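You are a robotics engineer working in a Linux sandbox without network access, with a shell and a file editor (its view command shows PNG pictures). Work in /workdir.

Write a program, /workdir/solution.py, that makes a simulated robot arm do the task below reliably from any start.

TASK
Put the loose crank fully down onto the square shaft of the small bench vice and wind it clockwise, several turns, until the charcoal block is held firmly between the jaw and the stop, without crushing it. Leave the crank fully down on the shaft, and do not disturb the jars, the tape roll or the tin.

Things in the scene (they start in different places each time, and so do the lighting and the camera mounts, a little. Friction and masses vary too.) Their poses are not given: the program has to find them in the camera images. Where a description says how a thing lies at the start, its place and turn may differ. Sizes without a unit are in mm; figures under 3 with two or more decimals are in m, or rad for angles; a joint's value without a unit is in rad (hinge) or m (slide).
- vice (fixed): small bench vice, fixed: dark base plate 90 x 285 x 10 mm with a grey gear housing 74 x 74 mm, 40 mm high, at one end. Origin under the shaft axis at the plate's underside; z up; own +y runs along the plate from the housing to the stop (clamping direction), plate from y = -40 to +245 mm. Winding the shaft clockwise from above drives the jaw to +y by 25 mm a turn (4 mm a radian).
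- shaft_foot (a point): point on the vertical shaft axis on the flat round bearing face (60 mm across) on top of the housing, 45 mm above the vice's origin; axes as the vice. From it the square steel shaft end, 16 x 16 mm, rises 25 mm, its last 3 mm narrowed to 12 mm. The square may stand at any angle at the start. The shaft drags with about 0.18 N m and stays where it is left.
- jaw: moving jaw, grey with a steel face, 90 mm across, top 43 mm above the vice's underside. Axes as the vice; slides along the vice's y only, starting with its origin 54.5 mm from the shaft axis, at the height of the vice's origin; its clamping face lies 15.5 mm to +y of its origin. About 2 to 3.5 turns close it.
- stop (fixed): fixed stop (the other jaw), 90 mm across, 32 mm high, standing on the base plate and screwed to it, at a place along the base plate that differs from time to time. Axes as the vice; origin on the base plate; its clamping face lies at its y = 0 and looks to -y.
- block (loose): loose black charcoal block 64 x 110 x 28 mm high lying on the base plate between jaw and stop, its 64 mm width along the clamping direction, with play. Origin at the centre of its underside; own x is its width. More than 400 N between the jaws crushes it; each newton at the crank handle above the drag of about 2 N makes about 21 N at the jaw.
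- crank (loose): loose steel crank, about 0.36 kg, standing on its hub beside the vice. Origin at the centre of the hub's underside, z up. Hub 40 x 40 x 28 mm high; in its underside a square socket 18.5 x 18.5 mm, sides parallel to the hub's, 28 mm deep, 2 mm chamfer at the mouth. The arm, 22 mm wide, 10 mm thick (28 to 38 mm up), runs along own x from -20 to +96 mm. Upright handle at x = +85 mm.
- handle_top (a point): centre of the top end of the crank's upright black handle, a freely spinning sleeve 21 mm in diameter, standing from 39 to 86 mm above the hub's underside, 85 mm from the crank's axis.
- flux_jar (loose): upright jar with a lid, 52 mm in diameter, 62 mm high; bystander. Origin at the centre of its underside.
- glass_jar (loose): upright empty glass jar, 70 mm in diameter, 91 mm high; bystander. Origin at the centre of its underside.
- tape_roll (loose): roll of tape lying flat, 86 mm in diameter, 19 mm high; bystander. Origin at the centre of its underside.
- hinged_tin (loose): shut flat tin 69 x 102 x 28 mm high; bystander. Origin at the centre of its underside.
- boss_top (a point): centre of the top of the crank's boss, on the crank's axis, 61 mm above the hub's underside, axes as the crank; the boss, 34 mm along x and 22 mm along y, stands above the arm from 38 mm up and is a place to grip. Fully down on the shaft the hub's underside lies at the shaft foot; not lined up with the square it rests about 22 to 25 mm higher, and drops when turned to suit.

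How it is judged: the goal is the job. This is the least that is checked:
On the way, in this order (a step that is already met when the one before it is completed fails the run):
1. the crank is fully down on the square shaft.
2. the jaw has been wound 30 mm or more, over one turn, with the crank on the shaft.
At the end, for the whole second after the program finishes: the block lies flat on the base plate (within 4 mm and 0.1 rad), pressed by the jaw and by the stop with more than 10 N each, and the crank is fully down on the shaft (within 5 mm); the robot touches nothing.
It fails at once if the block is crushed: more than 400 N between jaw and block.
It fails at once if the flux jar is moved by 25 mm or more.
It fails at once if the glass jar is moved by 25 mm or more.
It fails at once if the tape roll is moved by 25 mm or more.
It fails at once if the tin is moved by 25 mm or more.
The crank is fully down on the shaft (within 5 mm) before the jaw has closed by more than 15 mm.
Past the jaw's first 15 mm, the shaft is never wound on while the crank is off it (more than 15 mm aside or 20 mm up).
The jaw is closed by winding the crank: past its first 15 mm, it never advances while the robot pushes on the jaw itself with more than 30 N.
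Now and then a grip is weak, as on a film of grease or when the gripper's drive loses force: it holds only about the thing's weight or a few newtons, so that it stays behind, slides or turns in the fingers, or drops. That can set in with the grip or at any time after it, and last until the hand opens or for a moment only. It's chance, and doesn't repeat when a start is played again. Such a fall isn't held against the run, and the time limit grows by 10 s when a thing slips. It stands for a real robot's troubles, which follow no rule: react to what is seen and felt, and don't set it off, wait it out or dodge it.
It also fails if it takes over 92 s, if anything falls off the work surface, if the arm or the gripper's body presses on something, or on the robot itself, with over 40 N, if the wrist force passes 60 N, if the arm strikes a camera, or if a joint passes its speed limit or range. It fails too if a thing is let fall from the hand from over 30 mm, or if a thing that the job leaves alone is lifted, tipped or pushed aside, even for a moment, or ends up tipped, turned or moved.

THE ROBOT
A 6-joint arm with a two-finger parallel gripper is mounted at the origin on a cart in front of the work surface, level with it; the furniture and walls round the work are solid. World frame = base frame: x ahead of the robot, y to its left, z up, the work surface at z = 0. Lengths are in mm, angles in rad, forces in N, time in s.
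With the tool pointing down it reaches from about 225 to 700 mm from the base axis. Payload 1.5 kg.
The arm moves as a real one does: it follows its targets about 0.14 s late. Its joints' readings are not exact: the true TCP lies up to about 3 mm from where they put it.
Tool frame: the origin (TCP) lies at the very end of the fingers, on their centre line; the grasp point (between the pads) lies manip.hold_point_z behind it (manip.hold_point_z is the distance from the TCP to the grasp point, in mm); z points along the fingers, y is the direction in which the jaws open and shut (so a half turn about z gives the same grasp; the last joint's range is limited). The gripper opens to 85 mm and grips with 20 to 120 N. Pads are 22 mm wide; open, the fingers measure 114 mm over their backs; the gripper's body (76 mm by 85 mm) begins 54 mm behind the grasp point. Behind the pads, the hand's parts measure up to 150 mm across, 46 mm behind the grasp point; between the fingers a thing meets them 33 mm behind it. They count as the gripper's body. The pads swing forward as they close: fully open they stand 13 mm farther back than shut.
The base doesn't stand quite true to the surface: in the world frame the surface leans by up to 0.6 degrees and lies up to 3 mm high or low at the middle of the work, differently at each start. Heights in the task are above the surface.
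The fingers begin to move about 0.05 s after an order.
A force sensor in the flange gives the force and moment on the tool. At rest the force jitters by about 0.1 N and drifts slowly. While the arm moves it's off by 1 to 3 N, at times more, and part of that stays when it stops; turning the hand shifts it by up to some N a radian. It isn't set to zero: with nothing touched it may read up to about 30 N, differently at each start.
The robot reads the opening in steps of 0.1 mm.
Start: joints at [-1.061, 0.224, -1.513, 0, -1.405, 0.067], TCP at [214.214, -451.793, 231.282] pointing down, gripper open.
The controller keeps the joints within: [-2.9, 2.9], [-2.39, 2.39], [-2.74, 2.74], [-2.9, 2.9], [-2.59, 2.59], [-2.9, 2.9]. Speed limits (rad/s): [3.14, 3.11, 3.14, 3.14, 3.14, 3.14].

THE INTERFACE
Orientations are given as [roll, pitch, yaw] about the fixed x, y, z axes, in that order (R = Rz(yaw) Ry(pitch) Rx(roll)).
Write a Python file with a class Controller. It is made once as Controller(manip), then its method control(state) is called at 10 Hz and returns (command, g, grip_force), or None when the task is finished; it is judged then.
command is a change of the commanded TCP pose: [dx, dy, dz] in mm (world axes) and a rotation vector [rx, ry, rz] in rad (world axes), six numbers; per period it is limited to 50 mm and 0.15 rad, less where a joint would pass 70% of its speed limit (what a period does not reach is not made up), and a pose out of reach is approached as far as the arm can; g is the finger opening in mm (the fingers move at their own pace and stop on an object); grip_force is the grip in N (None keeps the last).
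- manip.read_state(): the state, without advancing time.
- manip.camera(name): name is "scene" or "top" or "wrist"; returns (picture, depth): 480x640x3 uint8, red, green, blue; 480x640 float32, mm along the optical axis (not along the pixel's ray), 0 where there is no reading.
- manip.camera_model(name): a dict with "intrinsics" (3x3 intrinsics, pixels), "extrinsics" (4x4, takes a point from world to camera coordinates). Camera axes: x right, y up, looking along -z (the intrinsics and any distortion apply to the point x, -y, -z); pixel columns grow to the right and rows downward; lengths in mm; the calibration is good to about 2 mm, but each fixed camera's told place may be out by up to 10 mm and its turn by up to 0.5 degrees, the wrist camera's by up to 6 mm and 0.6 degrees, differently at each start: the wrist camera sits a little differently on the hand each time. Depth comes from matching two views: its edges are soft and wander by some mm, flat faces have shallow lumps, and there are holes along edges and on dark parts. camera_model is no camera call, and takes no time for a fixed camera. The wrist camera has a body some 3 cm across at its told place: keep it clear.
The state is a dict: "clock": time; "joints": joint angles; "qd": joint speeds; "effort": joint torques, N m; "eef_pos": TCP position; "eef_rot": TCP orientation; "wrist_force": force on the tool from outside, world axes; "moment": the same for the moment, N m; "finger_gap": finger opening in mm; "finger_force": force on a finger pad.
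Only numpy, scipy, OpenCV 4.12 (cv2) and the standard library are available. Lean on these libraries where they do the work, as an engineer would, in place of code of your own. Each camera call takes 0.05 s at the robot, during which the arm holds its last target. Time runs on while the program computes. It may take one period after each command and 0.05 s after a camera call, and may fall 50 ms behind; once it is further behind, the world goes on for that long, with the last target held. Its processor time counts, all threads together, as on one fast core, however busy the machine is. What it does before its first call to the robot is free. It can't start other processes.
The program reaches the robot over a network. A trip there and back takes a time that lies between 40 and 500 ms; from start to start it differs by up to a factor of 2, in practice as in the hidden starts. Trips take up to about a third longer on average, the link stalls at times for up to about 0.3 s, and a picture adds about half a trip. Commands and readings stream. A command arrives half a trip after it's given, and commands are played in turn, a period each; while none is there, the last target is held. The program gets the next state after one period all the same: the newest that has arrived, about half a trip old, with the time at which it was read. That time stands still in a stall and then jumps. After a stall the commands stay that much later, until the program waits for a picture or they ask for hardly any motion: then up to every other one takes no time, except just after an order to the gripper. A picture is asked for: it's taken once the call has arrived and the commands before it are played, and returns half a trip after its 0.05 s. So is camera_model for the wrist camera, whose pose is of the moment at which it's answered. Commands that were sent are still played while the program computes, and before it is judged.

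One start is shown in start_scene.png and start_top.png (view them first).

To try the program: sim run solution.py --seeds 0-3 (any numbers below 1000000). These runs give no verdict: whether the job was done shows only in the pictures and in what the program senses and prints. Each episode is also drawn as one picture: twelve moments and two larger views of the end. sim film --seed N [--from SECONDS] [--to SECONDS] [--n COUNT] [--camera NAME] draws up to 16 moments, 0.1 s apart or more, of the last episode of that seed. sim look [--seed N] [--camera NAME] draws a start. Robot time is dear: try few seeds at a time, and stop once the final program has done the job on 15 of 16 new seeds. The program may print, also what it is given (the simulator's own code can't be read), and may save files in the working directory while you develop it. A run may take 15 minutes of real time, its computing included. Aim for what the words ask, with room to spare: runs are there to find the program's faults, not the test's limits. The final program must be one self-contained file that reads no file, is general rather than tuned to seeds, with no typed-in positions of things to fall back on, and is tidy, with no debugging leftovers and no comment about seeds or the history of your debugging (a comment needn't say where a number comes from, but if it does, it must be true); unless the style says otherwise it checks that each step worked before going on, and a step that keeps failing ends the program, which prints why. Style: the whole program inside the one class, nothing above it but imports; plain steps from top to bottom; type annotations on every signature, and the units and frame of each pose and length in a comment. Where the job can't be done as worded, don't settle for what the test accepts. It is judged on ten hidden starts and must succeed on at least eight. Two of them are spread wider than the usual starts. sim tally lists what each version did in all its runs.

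View /workdir/start_scene.png

View /workdir/start_top.png

```bash
cd /workdir; ls -la; sim --help; sim run --help; sim film --help; sim look --help; nproc; python3 -c "import numpy, scipy, cv2; print(numpy.__version__, scipy.__version__, cv2.__version__)"; python3 -c "import matplotlib"
```

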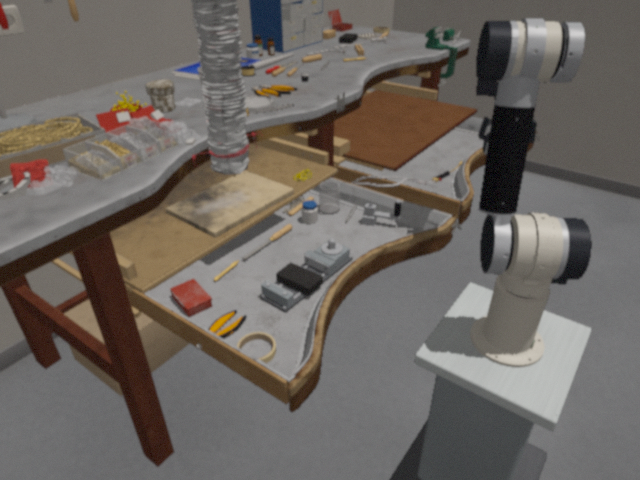

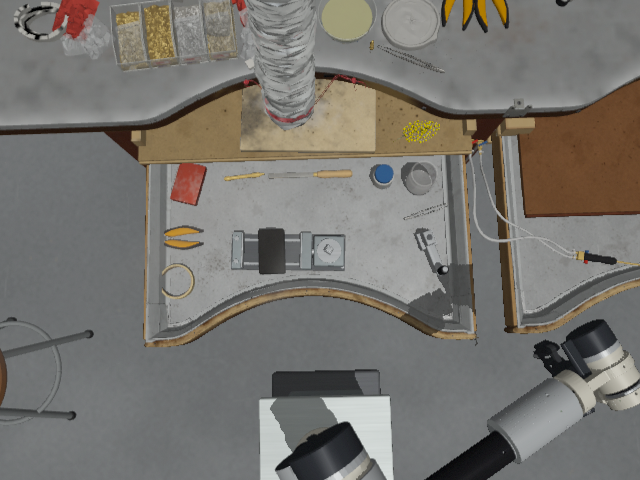

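```text
total 856
drwxr-xr-x  3 agent agent   4096 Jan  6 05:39 .
drwxr-xr-x 23 root  root    4096 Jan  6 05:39 ..
drwxr-xr-x  2 agent agent   4096 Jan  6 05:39 pics
-rw-r--r--  1 agent agent 466547 Jan  1  1970 start_scene.png
-rw-r--r--  1 agent agent 393369 Jan  1  1970 start_top.png
usage: sim [-h] {run,look,film,tally} ...

positional arguments:
  {run,look,film,tally}

options:
  -h, --help            show this help message and exit
usage: sim run [-h] [--seeds SEEDS] [--film] program

positional arguments:
  program

options:
  -h, --help     show this help message and exit
  --seeds SEEDS
  --film
usage: sim film [-h] [--seed SEED] [--from START] [--to STOP] [--n N]
                [--camera CAMERA]

options:
  -h, --help       show this help message and exit
  --seed SEED
  --from START
  --to STOP
  --n N
  --camera CAMERA
usage: sim look [-h] [--seed SEED] [--camera CAMERA]

options:
  -h, --help       show this help message and exit
  --seed SEED
  --camera CAMERA
4
2.3.5 1.16.1 4.12.0
Traceback (most recent call last):
  File "<string>", line 1, in <module>
    import matplotlib
ModuleNotFoundError: No module named 'matplotlib'
```

```bash
cd /workdir; for s in 1 2 3 4 5 6 7 8 9 10 11 12; do sim look --seed $s --camera top; done; sim look --seed 1 --camera wrist; ls pics; sim tally
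```

```text
picture: /workdir/pics/look_1.png
picture: /workdir/pics/look_2.png
picture: /workdir/pics/look_3.png
picture: /workdir/pics/look_4.png
picture: /workdir/pics/look_5.png
picture: /workdir/pics/look_6.png
picture: /workdir/pics/look_7.png
picture: /workdir/pics/look_8.png
picture: /workdir/pics/look_9.png
picture: /workdir/pics/look_10.png
picture: /workdir/pics/look_11.png
picture: /workdir/pics/look_12.png
picture: /workdir/pics/look_13.png
look_1.png
look_10.png
look_11.png
look_12.png
look_13.png
look_2.png
look_3.png
look_4.png
look_5.png
look_6.png
look_7.png
look_8.png
look_9.png
no runs yet
```

```bash
cd /workdir; python3 -c "
import cv2,numpy as np
ims=[cv2.imread(f'pics/look_{i}.png') for i in range(1,13)]
print(ims[0].shape)
ims=[cv2.resize(i[90:370,120:500],None,fx=1.4,fy=1.4) for i in ims]
cv2.imwrite('m.png',np.vstack([np.hstack(ims[i*3:i*3+3]) for i in range(4)]))"
```

View /workdir/m.png

View /workdir/pics/look_13.png

```text
(480, 640, 3)
```

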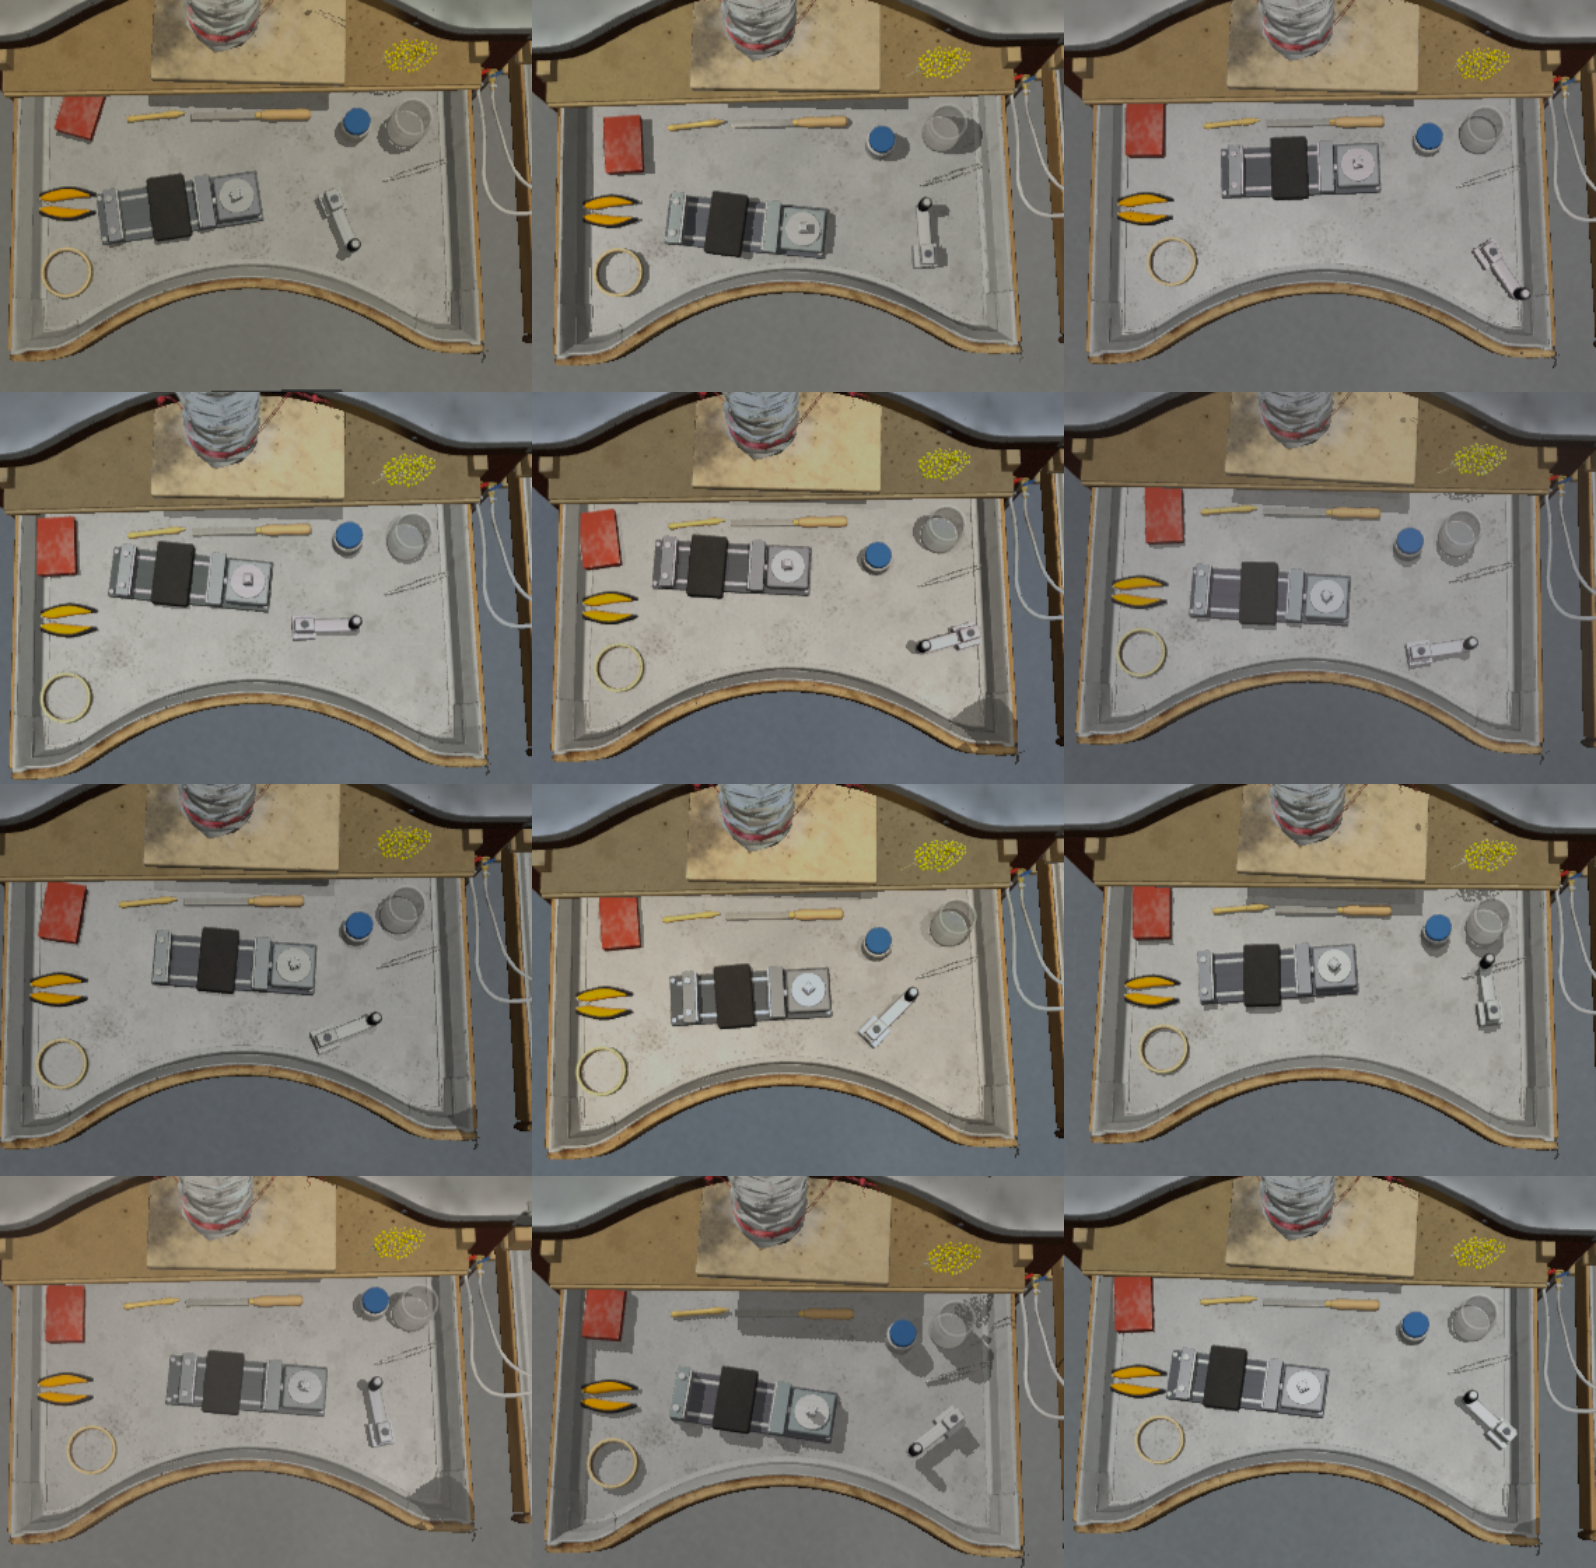

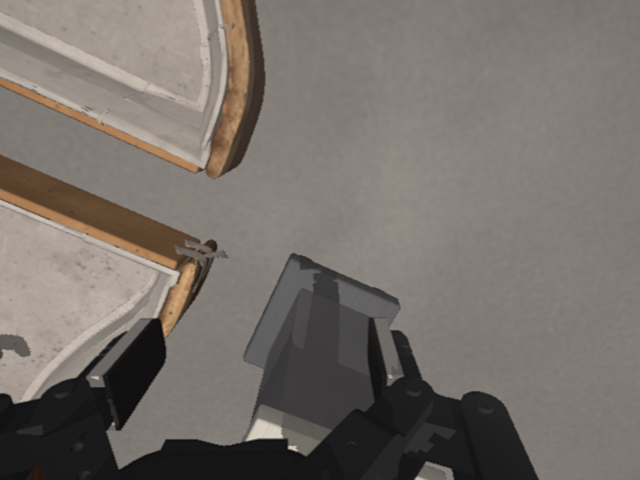

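```bash
cd /workdir; mkdir -p data; cat > probe.py <<'E'
import numpy as np, pickle, time, os
class Controller:
    def __init__(s, m):
        s.m=m
        print([a for a in dir(m) if not a.startswith('_')], m.hold_point_z)
        st=m.read_state(); print(st)
        d={'state':st}
        for n in ('top','scene','wrist'):
            d[n]=(*m.camera(n), m.camera_model(n)); print(n,d[n][2], m.read_state()['clock'])
        k=len([f for f in os.listdir('data') if f.startswith('start')])
        pickle.dump(d,open(f'data/start{k}.pkl','wb'))
    def control(s, st):
        return None
E
sim run probe.py --seeds 3; ls data
```

```text
seed 3: ran (1.67 s)
  peaks (forces smoothed over 0.04 s; joint_speed as a share of its limit): {'wrist_N': 0.02, 'joint_speed': 0.0}
  printed:
    ['Unreachable', 'camera', 'camera_model', 'hold_point_z', 'read_state'] 18.700000000000003
    {'clock': 0.0, 'joints': array([-1.06138938e+00,  2.24363995e-01, -1.51387328e+00,  1.16365499e-04,
           -1.40459426e+00,  6.66000277e-02]), 'qd': array([-0.00083121,  0.00074466,  0.00032655,  0.00116299, -0.00048378,
           -0.0009911 ]), 'effort': array([-1.78703065e-01, -1.83565243e+01,  1.26635524e+01, -5.93765275e-01,
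           -7.38393220e-03, -5.29113626e-04]), 'eef_pos': array([ 214.1168857 , -451.53610287,  230.71294292]), 'eef_rot': array([-3.14156062e+00,  1.24376603e-03, -1.12800871e+00]), 'wrist_force': array([2.91785229, 0.13940585, 0.56769703]), 'moment': array([-0.01029592, -0.03725597,  0.02936986]), 'finger_force': 0.0, 'finger_gap': 85.37400000000001}
    top {'intrinsics': array([[561.38062409,   0.        , 316.40480843],
           [  0.        , 561.38062409, 242.7188714 ],
           [  0.        ,   0.        ,   1.        ]]), 'extrinsics': array([[-1.22179364e-02, -9.99912415e-01, -5.08775012e-03,
            -4.98817201e+00],
           [ 9.89712668e-01, -1.28183428e-02,  1.42493946e-01,
            -5.30496376e+02],
           [-1.42546683e-01, -3.29442877e-03,  9.89782597e-01,
            -1.33418153e+03],
           [ 0.00000000e+00,  0.00000000e+00,  0.00000000e+00,
             1.00000000e+00]])} 0.0917
    scene {'intrinsics': array([[481.34464159,   0.        , 317.53461774],
           [  0.        , 481.34464159, 240.23645002],
           [  0.        ,   0.        ,   1.        ]]), 'extrinsics': array([[-7.89460424e-01, -6.13720656e-01,  9.95964495e-03,
             4.19557885e+02],
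           [ 3.42377495e-01, -4.26834477e-01,  8.37012533e-01,
            -2.53678360e+02],
           [-5.09440761e-01,  6.64198228e-01,  5.47093068e-01,
            -1.08769242e+03],
           [ 0.00000000e+00,  0.00000000e+00,  0.00000000e+00,
             1.00000000e+00]])} 0.2083
    wrist {'intrinsics': array([[356.48024528,   0.        , 326.04616162],
           [  0.        , 356.48024528, 239.47517362],
           [  0.        ,   0.        ,   1.        ]]), 'extrinsics': array([[-9.03390309e-01, -4.28819191e-01, -2.24473401e-04,
            -2.18031443e+01],
           [ 4.04938431e-01, -8.52908400e-01, -3.29502849e-01,
            -4.29462695e+02],
           [ 1.41105690e-01, -2.97760578e-01,  9.44154554e-01,
            -5.45066330e+02],
           [ 0.00000000e+00,  0.00000000e+00,  0.00000000e+00,
             1.00000000e+00]])} 0.3583
1 run
start0.pkl
```

```bash
cd /workdir; cat > u.py <<'E'
import numpy as np, cv2, pickle
from scipy.spatial.transform import Rotation as Rot
np.set_printoptions(precision=3,suppress=True,linewidth=160)
def cloud(dep,mod):
    K=mod['intrinsics'];T=np.linalg.inv(mod['extrinsics'])
    v,u=np.indices(dep.shape)
    p=np.stack([(u-K[0,2])/K[0,0]*dep,-(v-K[1,2])/K[1,1]*dep,-dep],-1)
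    P=p@T[:3,:3].T+T[:3,3]
    P[dep==0]=np.nan
    return P
def col(z,lo=-10,hi=110):
    c=cv2.applyColorMap(np.clip((np.nan_to_num(z)-lo)/(hi-lo)*255,0,255).astype('u1'),cv2.COLORMAP_TURBO)
    c[np.isnan(z)]=255
    return c
E
python3 -c "
from u import *
d=pickle.load(open('data/start0.pkl','rb'))
st=d['state'];R=Rot.from_euler('xyz',st['eef_rot']).as_matrix()
T=np.linalg.inv(d['wrist'][2]['extrinsics'])
print(R.T@(T[:3,3]-st['eef_pos']));print(R.T@T[:3,:3])
for n in ('top','scene'): print(np.linalg.inv(d[n][2]['extrinsics'])[:3,3])
im,dep,mod=d['top'];P=cloud(dep,mod)
f=lambda a:cv2.resize(a[60:370,120:500],None,fx=2.5,fy=2.5,interpolation=0)
cv2.imwrite('m.png',np.vstack([f(im[...,::-1]),f(col(P[...,2]))]))
for u,v in [(280,120),(280,90),(200,140),(200,100),(300,200),(160,240),(470,240),(455,240),(320,290),(320,300),(440,320),(400,160)]: print(u,v,P[v,u])
im,dep,mod=d['scene'];P=cloud(dep,mod)
im2,dep,mod=d['wrist'];P2=cloud(dep,mod)
cv2.imwrite('m2.png',np.vstack([np.hstack([im[...,::-1],col(P[...,2],-10,300)]),np.hstack([im2[...,::-1],col(P2[...,2],-10,300)])]))
"
```

View /workdir/m.png

View /workdir/m2.png

```text
[  85.181   21.652 -142.507]
[[ 0.     0.945  0.328]
 [ 1.    -0.     0.   ]
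 [ 0.     0.328 -0.945]]
[ 334.795  -16.183 1396.117]
[-136.037  871.656  803.222]
280 120 [740.438  57.499 315.39 ]
280 90 [737.465  46.914 468.268]
200 140 [772.354 263.23  104.721]
200 100 [794.762 224.265 291.689]
300 200 [636.568  27.432  42.545]
160 240 [543.33  373.672  29.798]
470 240 [nan nan nan]
455 240 [ 529.442 -344.762   60.448]
320 290 [413.51  -18.886  62.077]
320 300 [nan nan nan]
440 320 [ 339.749 -311.351    9.347]
400 160 [ 722.905 -215.941   82.993]
```

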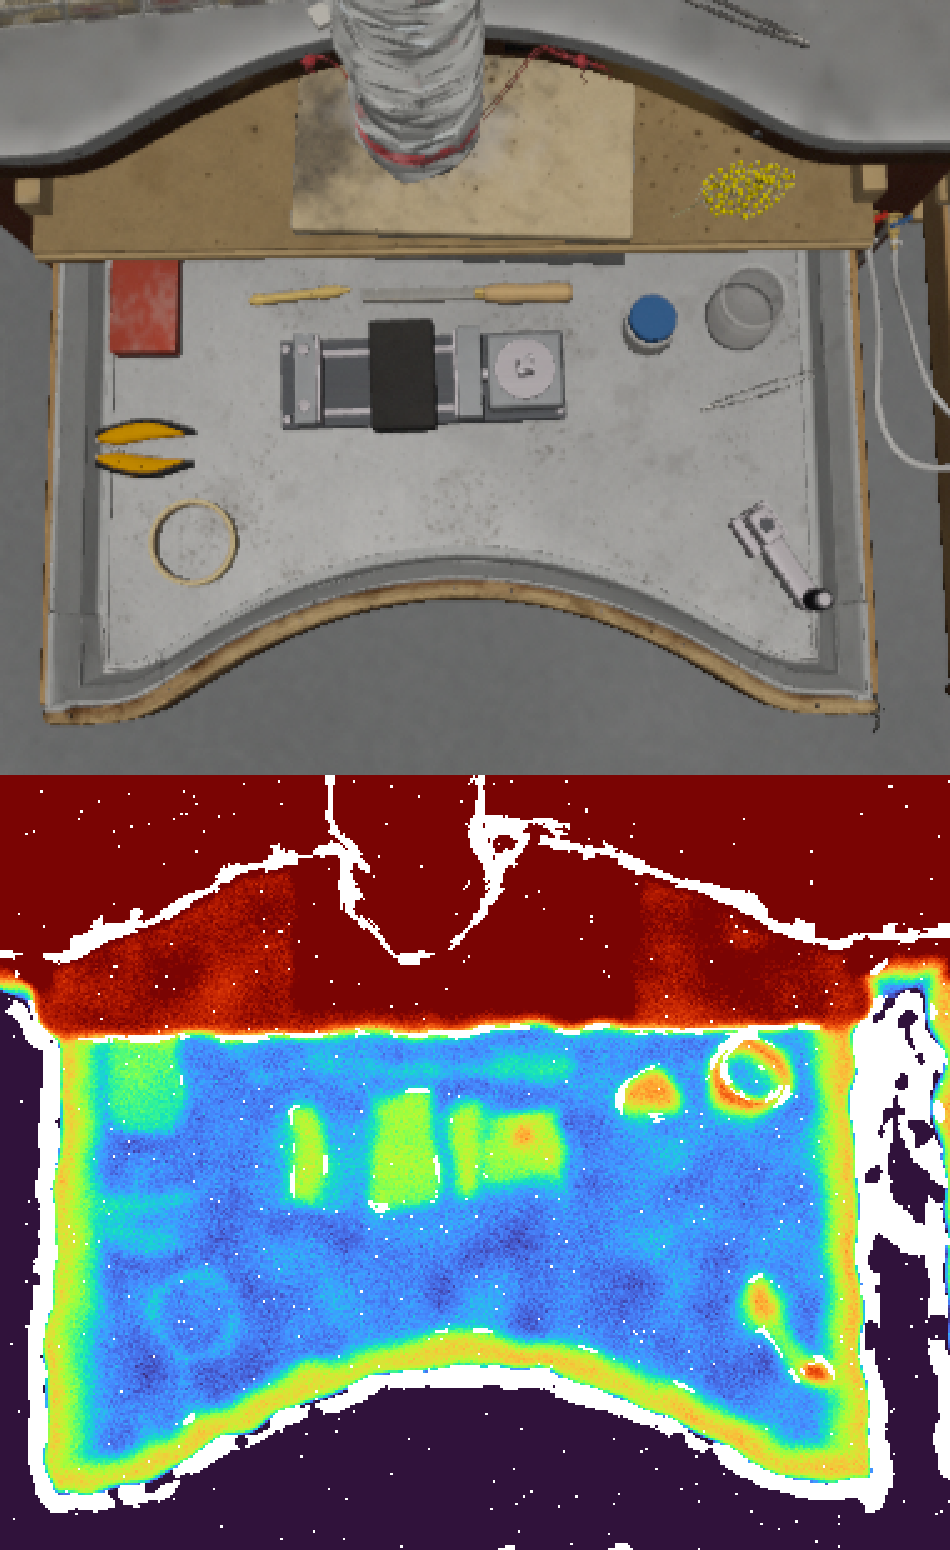

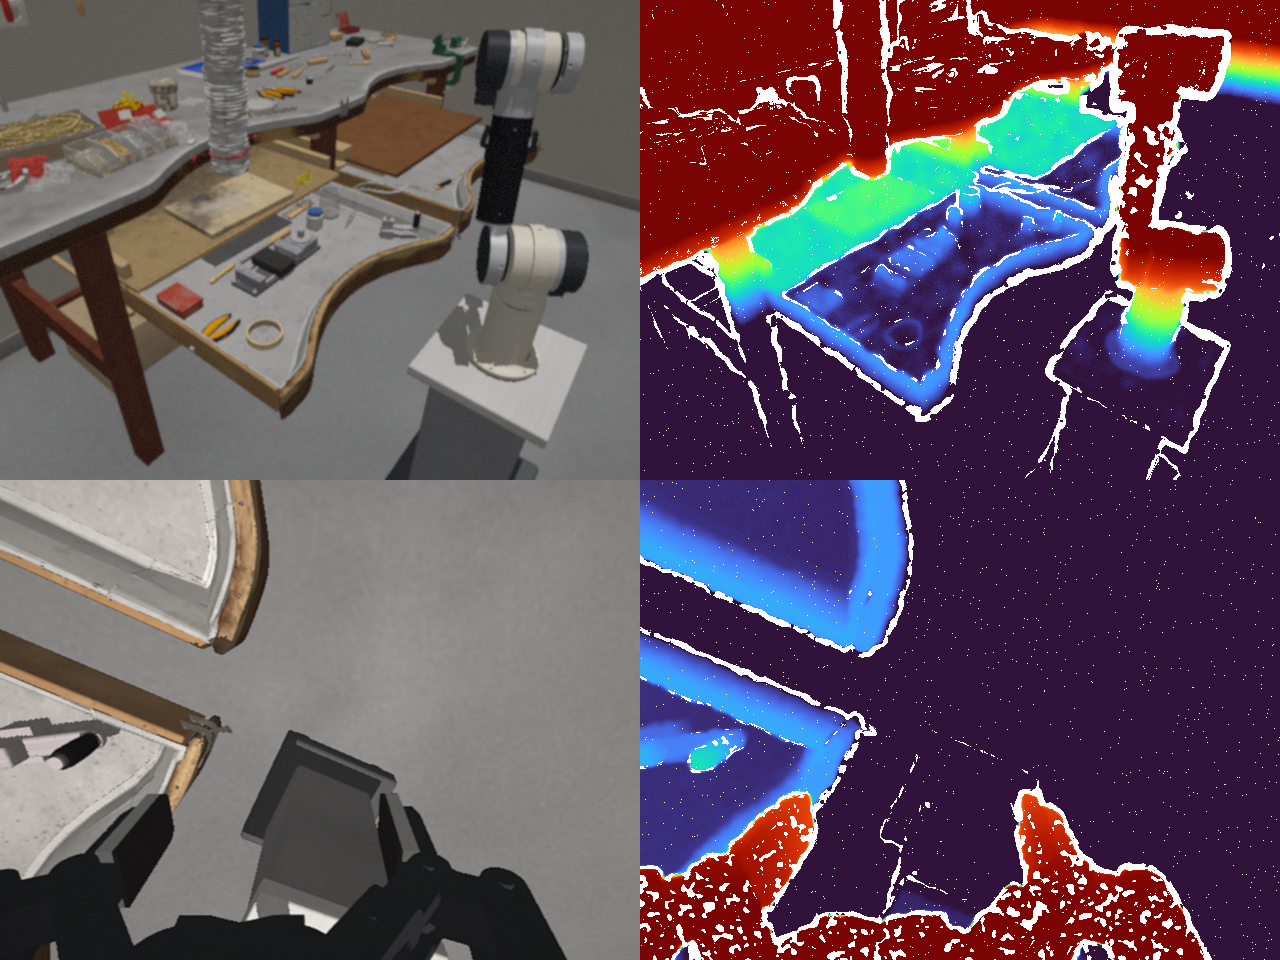

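```bash
cd /workdir; cat > probe.py <<'E'
import numpy as np, pickle, time, os
class Controller:
    def __init__(s, m):
        d={'top':(*m.camera('top'), m.camera_model('top'))}
        pickle.dump(d,open(f'data/top_{abs(d["top"][2]["extrinsics"][0,3]):.4f}.pkl','wb'))
        print(abs(d["top"][2]["extrinsics"][0,3]), m.read_state()['clock'])
    def control(s, st):
        return None
E
sim run probe.py --seeds 1-12 | grep -v peaks | grep -v printed; ls data
```

```text
seed 1: ran (1.43 s)
    1.756595110362848 0.1083
seed 2: ran (1.42 s)
    9.444117818492575 0.1
seed 3: ran (1.41 s)
    4.988172005912447 0.0917
seed 4: ran (1.43 s)
    2.535429177694506 0.1083
seed 5: ran (1.41 s)
    0.24106406626953042 0.0917
seed 6: ran (1.42 s)
    32.446996570525876 0.0917
seed 7: ran (1.43 s)
    25.628844682748227 0.1083
seed 8: ran (1.45 s)
    5.971779978134475 0.1167
seed 9: ran (1.42 s)
    5.252101044519848 0.1
seed 10: ran (1.41 s)
    11.823725010947028 0.0917
seed 11: ran (1.42 s)
    11.70486881357879 0.1
seed 12: ran (1.44 s)
    23.24432462731563 0.1167
12 run
start0.pkl
top_0.2411.pkl
top_1.7566.pkl
top_11.7049.pkl
top_11.8237.pkl
top_2.5354.pkl
top_23.2443.pkl
top_25.6288.pkl
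top_32.4470.pkl
top_4.9882.pkl
top_5.2521.pkl
top_5.9718.pkl
top_9.4441.pkl
```

```bash
cd /workdir; cat > coarse.py <<'E'
from u import *
import glob,time
from scipy import ndimage
def hmap(P,lo,size,cell):
    P=P.reshape(-1,3);P=P[np.isfinite(P[:,2])]
    ij=np.round((P[:,:2]-lo)/cell).astype(int)
    ok=(ij>=0).all(1)&(ij<size).all(1)&(P[:,2]<130)
    H=np.full(size,-np.inf,np.float32)
    np.maximum.at(H,(ij[ok,0],ij[ok,1]),P[ok,2])
    H[np.isinf(H)]=np.nan
    return H
CRANK=[(-32,108,-24,24,0),(-32,32,-32,32,0),(-20,20,-20,20,28),(-20,96,-11,11,38),(-17,17,-11,11,61),(76,94,-9,9,86)]
VICE=[(-60,60,-55,150,0),(-45,45,-40,150,10),(-37,37,-37,37,42),(-8,8,-8,8,70),(-45,45,45,70,43)]
def match(H,boxes,cell,angles,blur):
    r=int(max(np.hypot(max(abs(b[0]),abs(b[1])),max(abs(b[2]),abs(b[3]))) for b in boxes)/cell)+1
    X,Y=np.mgrid[-r:r+1,-r:r+1]*cell
    valid=np.isfinite(H).astype('f4');H0=np.clip(np.nan_to_num(H),-10,100).astype('f4')
    best=[]
    for a in angles:
        x,y=np.cos(a)*X+np.sin(a)*Y,-np.sin(a)*X+np.cos(a)*Y
        T=np.zeros(X.shape,'f4');M=np.zeros(X.shape,'f4')
        for x0,x1,y0,y1,h in boxes:
            k=(x>=x0)&(x<=x1)&(y>=y0)&(y<=y1);T[k]=h;M[k]=1
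        T=cv2.GaussianBlur(T,(0,0),blur/cell)
        f=lambda I,k:cv2.filter2D(I,-1,k,borderType=0)
        n=f(valid,M)
        c=(f(H0**2,M)-2*f(H0,M*T)+f(valid,M*T*T)+(M.sum()-n)*400)/M.sum()
        i=np.unravel_index(c.argmin(),c.shape);best.append((np.sqrt(c[i]),i[0],i[1],a))
    return sorted(best)
if __name__=='__main__':
  out=[]
  for f in sorted(glob.glob('data/top_*')):
    im,dep,mod=pickle.load(open(f,'rb'))['top'];P=cloud(dep,mod)
    t=time.time()
    lo=np.array([225,-500]);cell=4
    H=hmap(P,lo,(135,250),cell)
    fl=np.nanmedian(H[np.abs(H)<25]);H-=fl
    v=match(H,VICE,cell,np.arange(0,2*np.pi,np.pi/24),4)
    c=match(H,CRANK,cell,np.arange(0,2*np.pi,np.pi/24),4)
    I=cv2.resize(col(H),None,fx=2,fy=2,interpolation=0)
    s=f'{fl:.1f} '
    for b,o in ((v,np.pi/2),(c,0)):
        sc,i,j,a=b[0]
        alt=[q for q in b if np.hypot(q[1]-i,q[2]-j)>6 or np.cos(q[3]-a)<0.5][0]
        s+=f' | {sc:.1f} alt {alt[0]:.1f} {lo+cell*np.array([i,j])} {a:.2f}'
        cv2.arrowedLine(I,(int(2*j),int(2*i)),(int(2*j+42*np.sin(a+o)),int(2*i+42*np.cos(a+o))),(0,0,0),1)
    print(f,s,round(time.time()-t,2));out.append(I[::-1,::-1])
  cv2.imwrite('m.png',np.vstack([np.hstack(out[i*3:i*3+3]) for i in range(4)]))
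E
python3 coarse.py
```

View /workdir/m.png

```text
data/top_0.2411.pkl 2.4  | 10.7 alt 10.8 [613  56] 3.01 | 9.9 alt 13.9 [ 489 -296] 1.83 1.17
data/top_1.7566.pkl 3.1  | 11.1 alt 11.5 [509 180] 4.84 | 7.9 alt 13.5 [ 537 -104] 3.53 1.07
data/top_11.7049.pkl -3.3  | 9.9 alt 10.5 [513  24] 3.01 | 9.9 alt 15.4 [ 497 -252] 2.23 1.1
data/top_11.8237.pkl 4.3  | 10.7 alt 12.2 [545  68] 6.02 | 10.2 alt 13.7 [ 457 -212] 0.13 1.06
data/top_2.5354.pkl 3.0  | 11.2 alt 11.6 [605  64] 3.01 | 8.7 alt 12.6 [513 -68] 4.84 0.96
data/top_23.2443.pkl 3.3  | 10.8 alt 10.9 [577 192] 1.70 | 13.3 alt 14.9 [ 473 -296] 0.79 1.02
data/top_25.6288.pkl 0.9  | 9.6 alt 11.2 [621  64] 1.31 | 10.1 alt 15.2 [ 461 -116] 4.97 1.15
data/top_32.4470.pkl 6.9  | 11.2 alt 12.2 [545  40] 3.14 | 10.1 alt 13.9 [ 453 -164] 4.84 1.18
data/top_4.9882.pkl 13.9  | 12.2 alt 12.5 [633  84] 1.70 | 13.1 alt 16.5 [ 461 -272] 3.67 1.14
data/top_5.2521.pkl 11.6  | 10.9 alt 11.3 [573 148] 4.84 | 10.1 alt 14.1 [ 521 -256] 0.13 1.13
data/top_5.9718.pkl 10.8  | 10.0 alt 10.8 [561  16] 3.14 | 9.9 alt 15.7 [ 485 -140] 5.50 0.99
data/top_9.4441.pkl 11.9  | 9.6 alt 11.0 [505 144] 4.45 | 8.8 alt 12.9 [ 457 -212] 0.00 0.88
```

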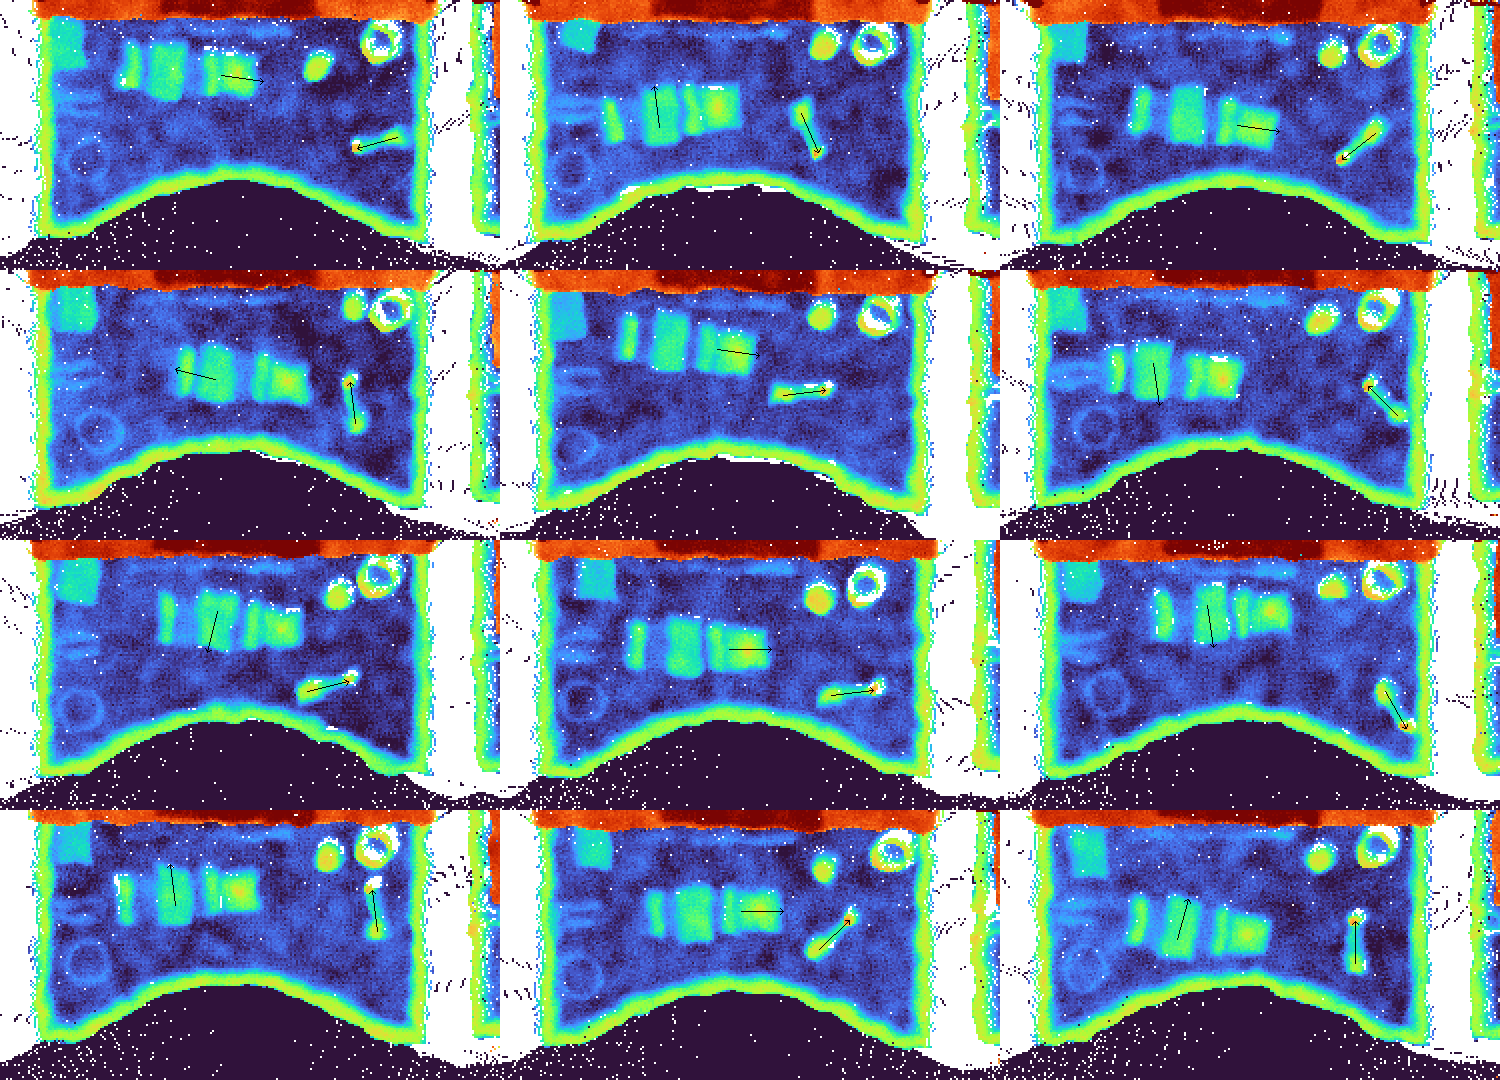

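```bash
cd /workdir; sed -i 's/^VICE=.*/VICE=[(-70,70,-60,230,0),(-45,45,-40,230,10),(-45,45,90,215,28),(-37,37,-37,37,42),(-8,8,-8,8,70),(-45,45,45,70,43)]/' coarse.py; python3 coarse.py
```

```text
data/top_0.2411.pkl 2.4  | 10.6 alt 13.0 [617  24] 0.00 | 9.9 alt 13.9 [ 489 -296] 1.83 1.14
data/top_1.7566.pkl 3.1  | 11.4 alt 14.3 [549  56] 0.13 | 7.9 alt 13.5 [ 537 -104] 3.53 1.12
data/top_11.7049.pkl -3.3  | 10.3 alt 13.8 [509 -16] 6.15 | 9.9 alt 15.4 [ 497 -252] 2.23 1.14
data/top_11.8237.pkl 4.3  | 9.3 alt 11.6 [537 -76] 6.15 | 10.2 alt 13.7 [ 457 -212] 0.13 1.13
data/top_2.5354.pkl 3.0  | 10.3 alt 14.4 [597  32] 6.15 | 8.7 alt 12.6 [513 -68] 4.84 1.14
data/top_23.2443.pkl 3.3  | 10.6 alt 13.7 [545  56] 6.15 | 13.3 alt 14.9 [ 473 -296] 0.79 1.13
data/top_25.6288.pkl 0.9  | 10.9 alt 14.0 [585 -64] 6.15 | 10.1 alt 15.2 [ 461 -116] 4.97 1.12
data/top_32.4470.pkl 6.9  | 10.9 alt 15.4 [545   8] 0.00 | 10.1 alt 13.9 [ 453 -164] 4.84 1.13
data/top_4.9882.pkl 13.9  | 11.7 alt 14.9 [613 -44] 0.00 | 13.1 alt 16.5 [ 461 -272] 3.67 1.12
data/top_5.2521.pkl 11.6  | 11.3 alt 14.8 [597  16] 0.00 | 10.1 alt 14.1 [ 521 -256] 0.13 1.24
data/top_5.9718.pkl 10.8  | 8.6 alt 12.6 [557 -20] 0.00 | 9.9 alt 15.7 [ 485 -140] 5.50 1.43
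data/top_9.4441.pkl 11.9  | 11.8 alt 15.0 [513   4] 6.15 | 8.8 alt 12.9 [ 457 -212] 0.00 1.48
```

```bash
cd /workdir; python3 -c "
from u import *
d=pickle.load(open('data/start0.pkl','rb'))
I=np.zeros((700,1400,3),'u1')
for n in ('top','scene'):
    im,dep,mod=d[n];P=cloud(dep,mod).reshape(-1,3);C=im.reshape(-1,3)[:,::-1]
    k=np.isfinite(P[:,0])&(P[:,0]>350)&(P[:,0]<1049)&(abs(P[:,1])<349)&(P[:,2]>-20)&(P[:,2]<679)
    P=P[k];C=C[k]
    I[(679-P[:,2]).astype(int),(P[:,0]-350).astype(int)]=C
    q=P[:,2]>150
    I[(1049-P[q,0]).astype(int),(1050-P[q,1]).astype(int)]=C[q]
    for z in range(80,680,50):
        q=(P[:,2]>z)&(P[:,2]<z+50)&(P[:,1]>-150)&(P[:,1]<200)&(P[:,0]>650)
        if q.sum(): 
            x=np.percentile(P[q,0],1);print(n,z,x.round(),P[q&(P[:,0]<x+5),1].mean().round())
cv2.imwrite('m.png',I)
"
```

View /workdir/m.png

```text
top 80 723.0 27.0
top 130 737.0 -41.0
top 180 753.0 47.0
top 230 741.0 50.0
top 280 738.0 44.0
top 330 743.0 39.0
top 380 737.0 38.0
top 430 734.0 38.0
top 480 734.0 39.0
top 530 736.0 41.0
top 580 737.0 31.0
top 630 735.0 34.0
scene 80 731.0 21.0
scene 130 843.0 -8.0
scene 180 770.0 40.0
scene 230 748.0 58.0
scene 280 744.0 63.0
scene 330 744.0 58.0
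scene 380 736.0 59.0
scene 430 735.0 57.0
scene 480 743.0 57.0
scene 530 740.0 49.0
scene 580 742.0 45.0
scene 630 740.0 50.0
```

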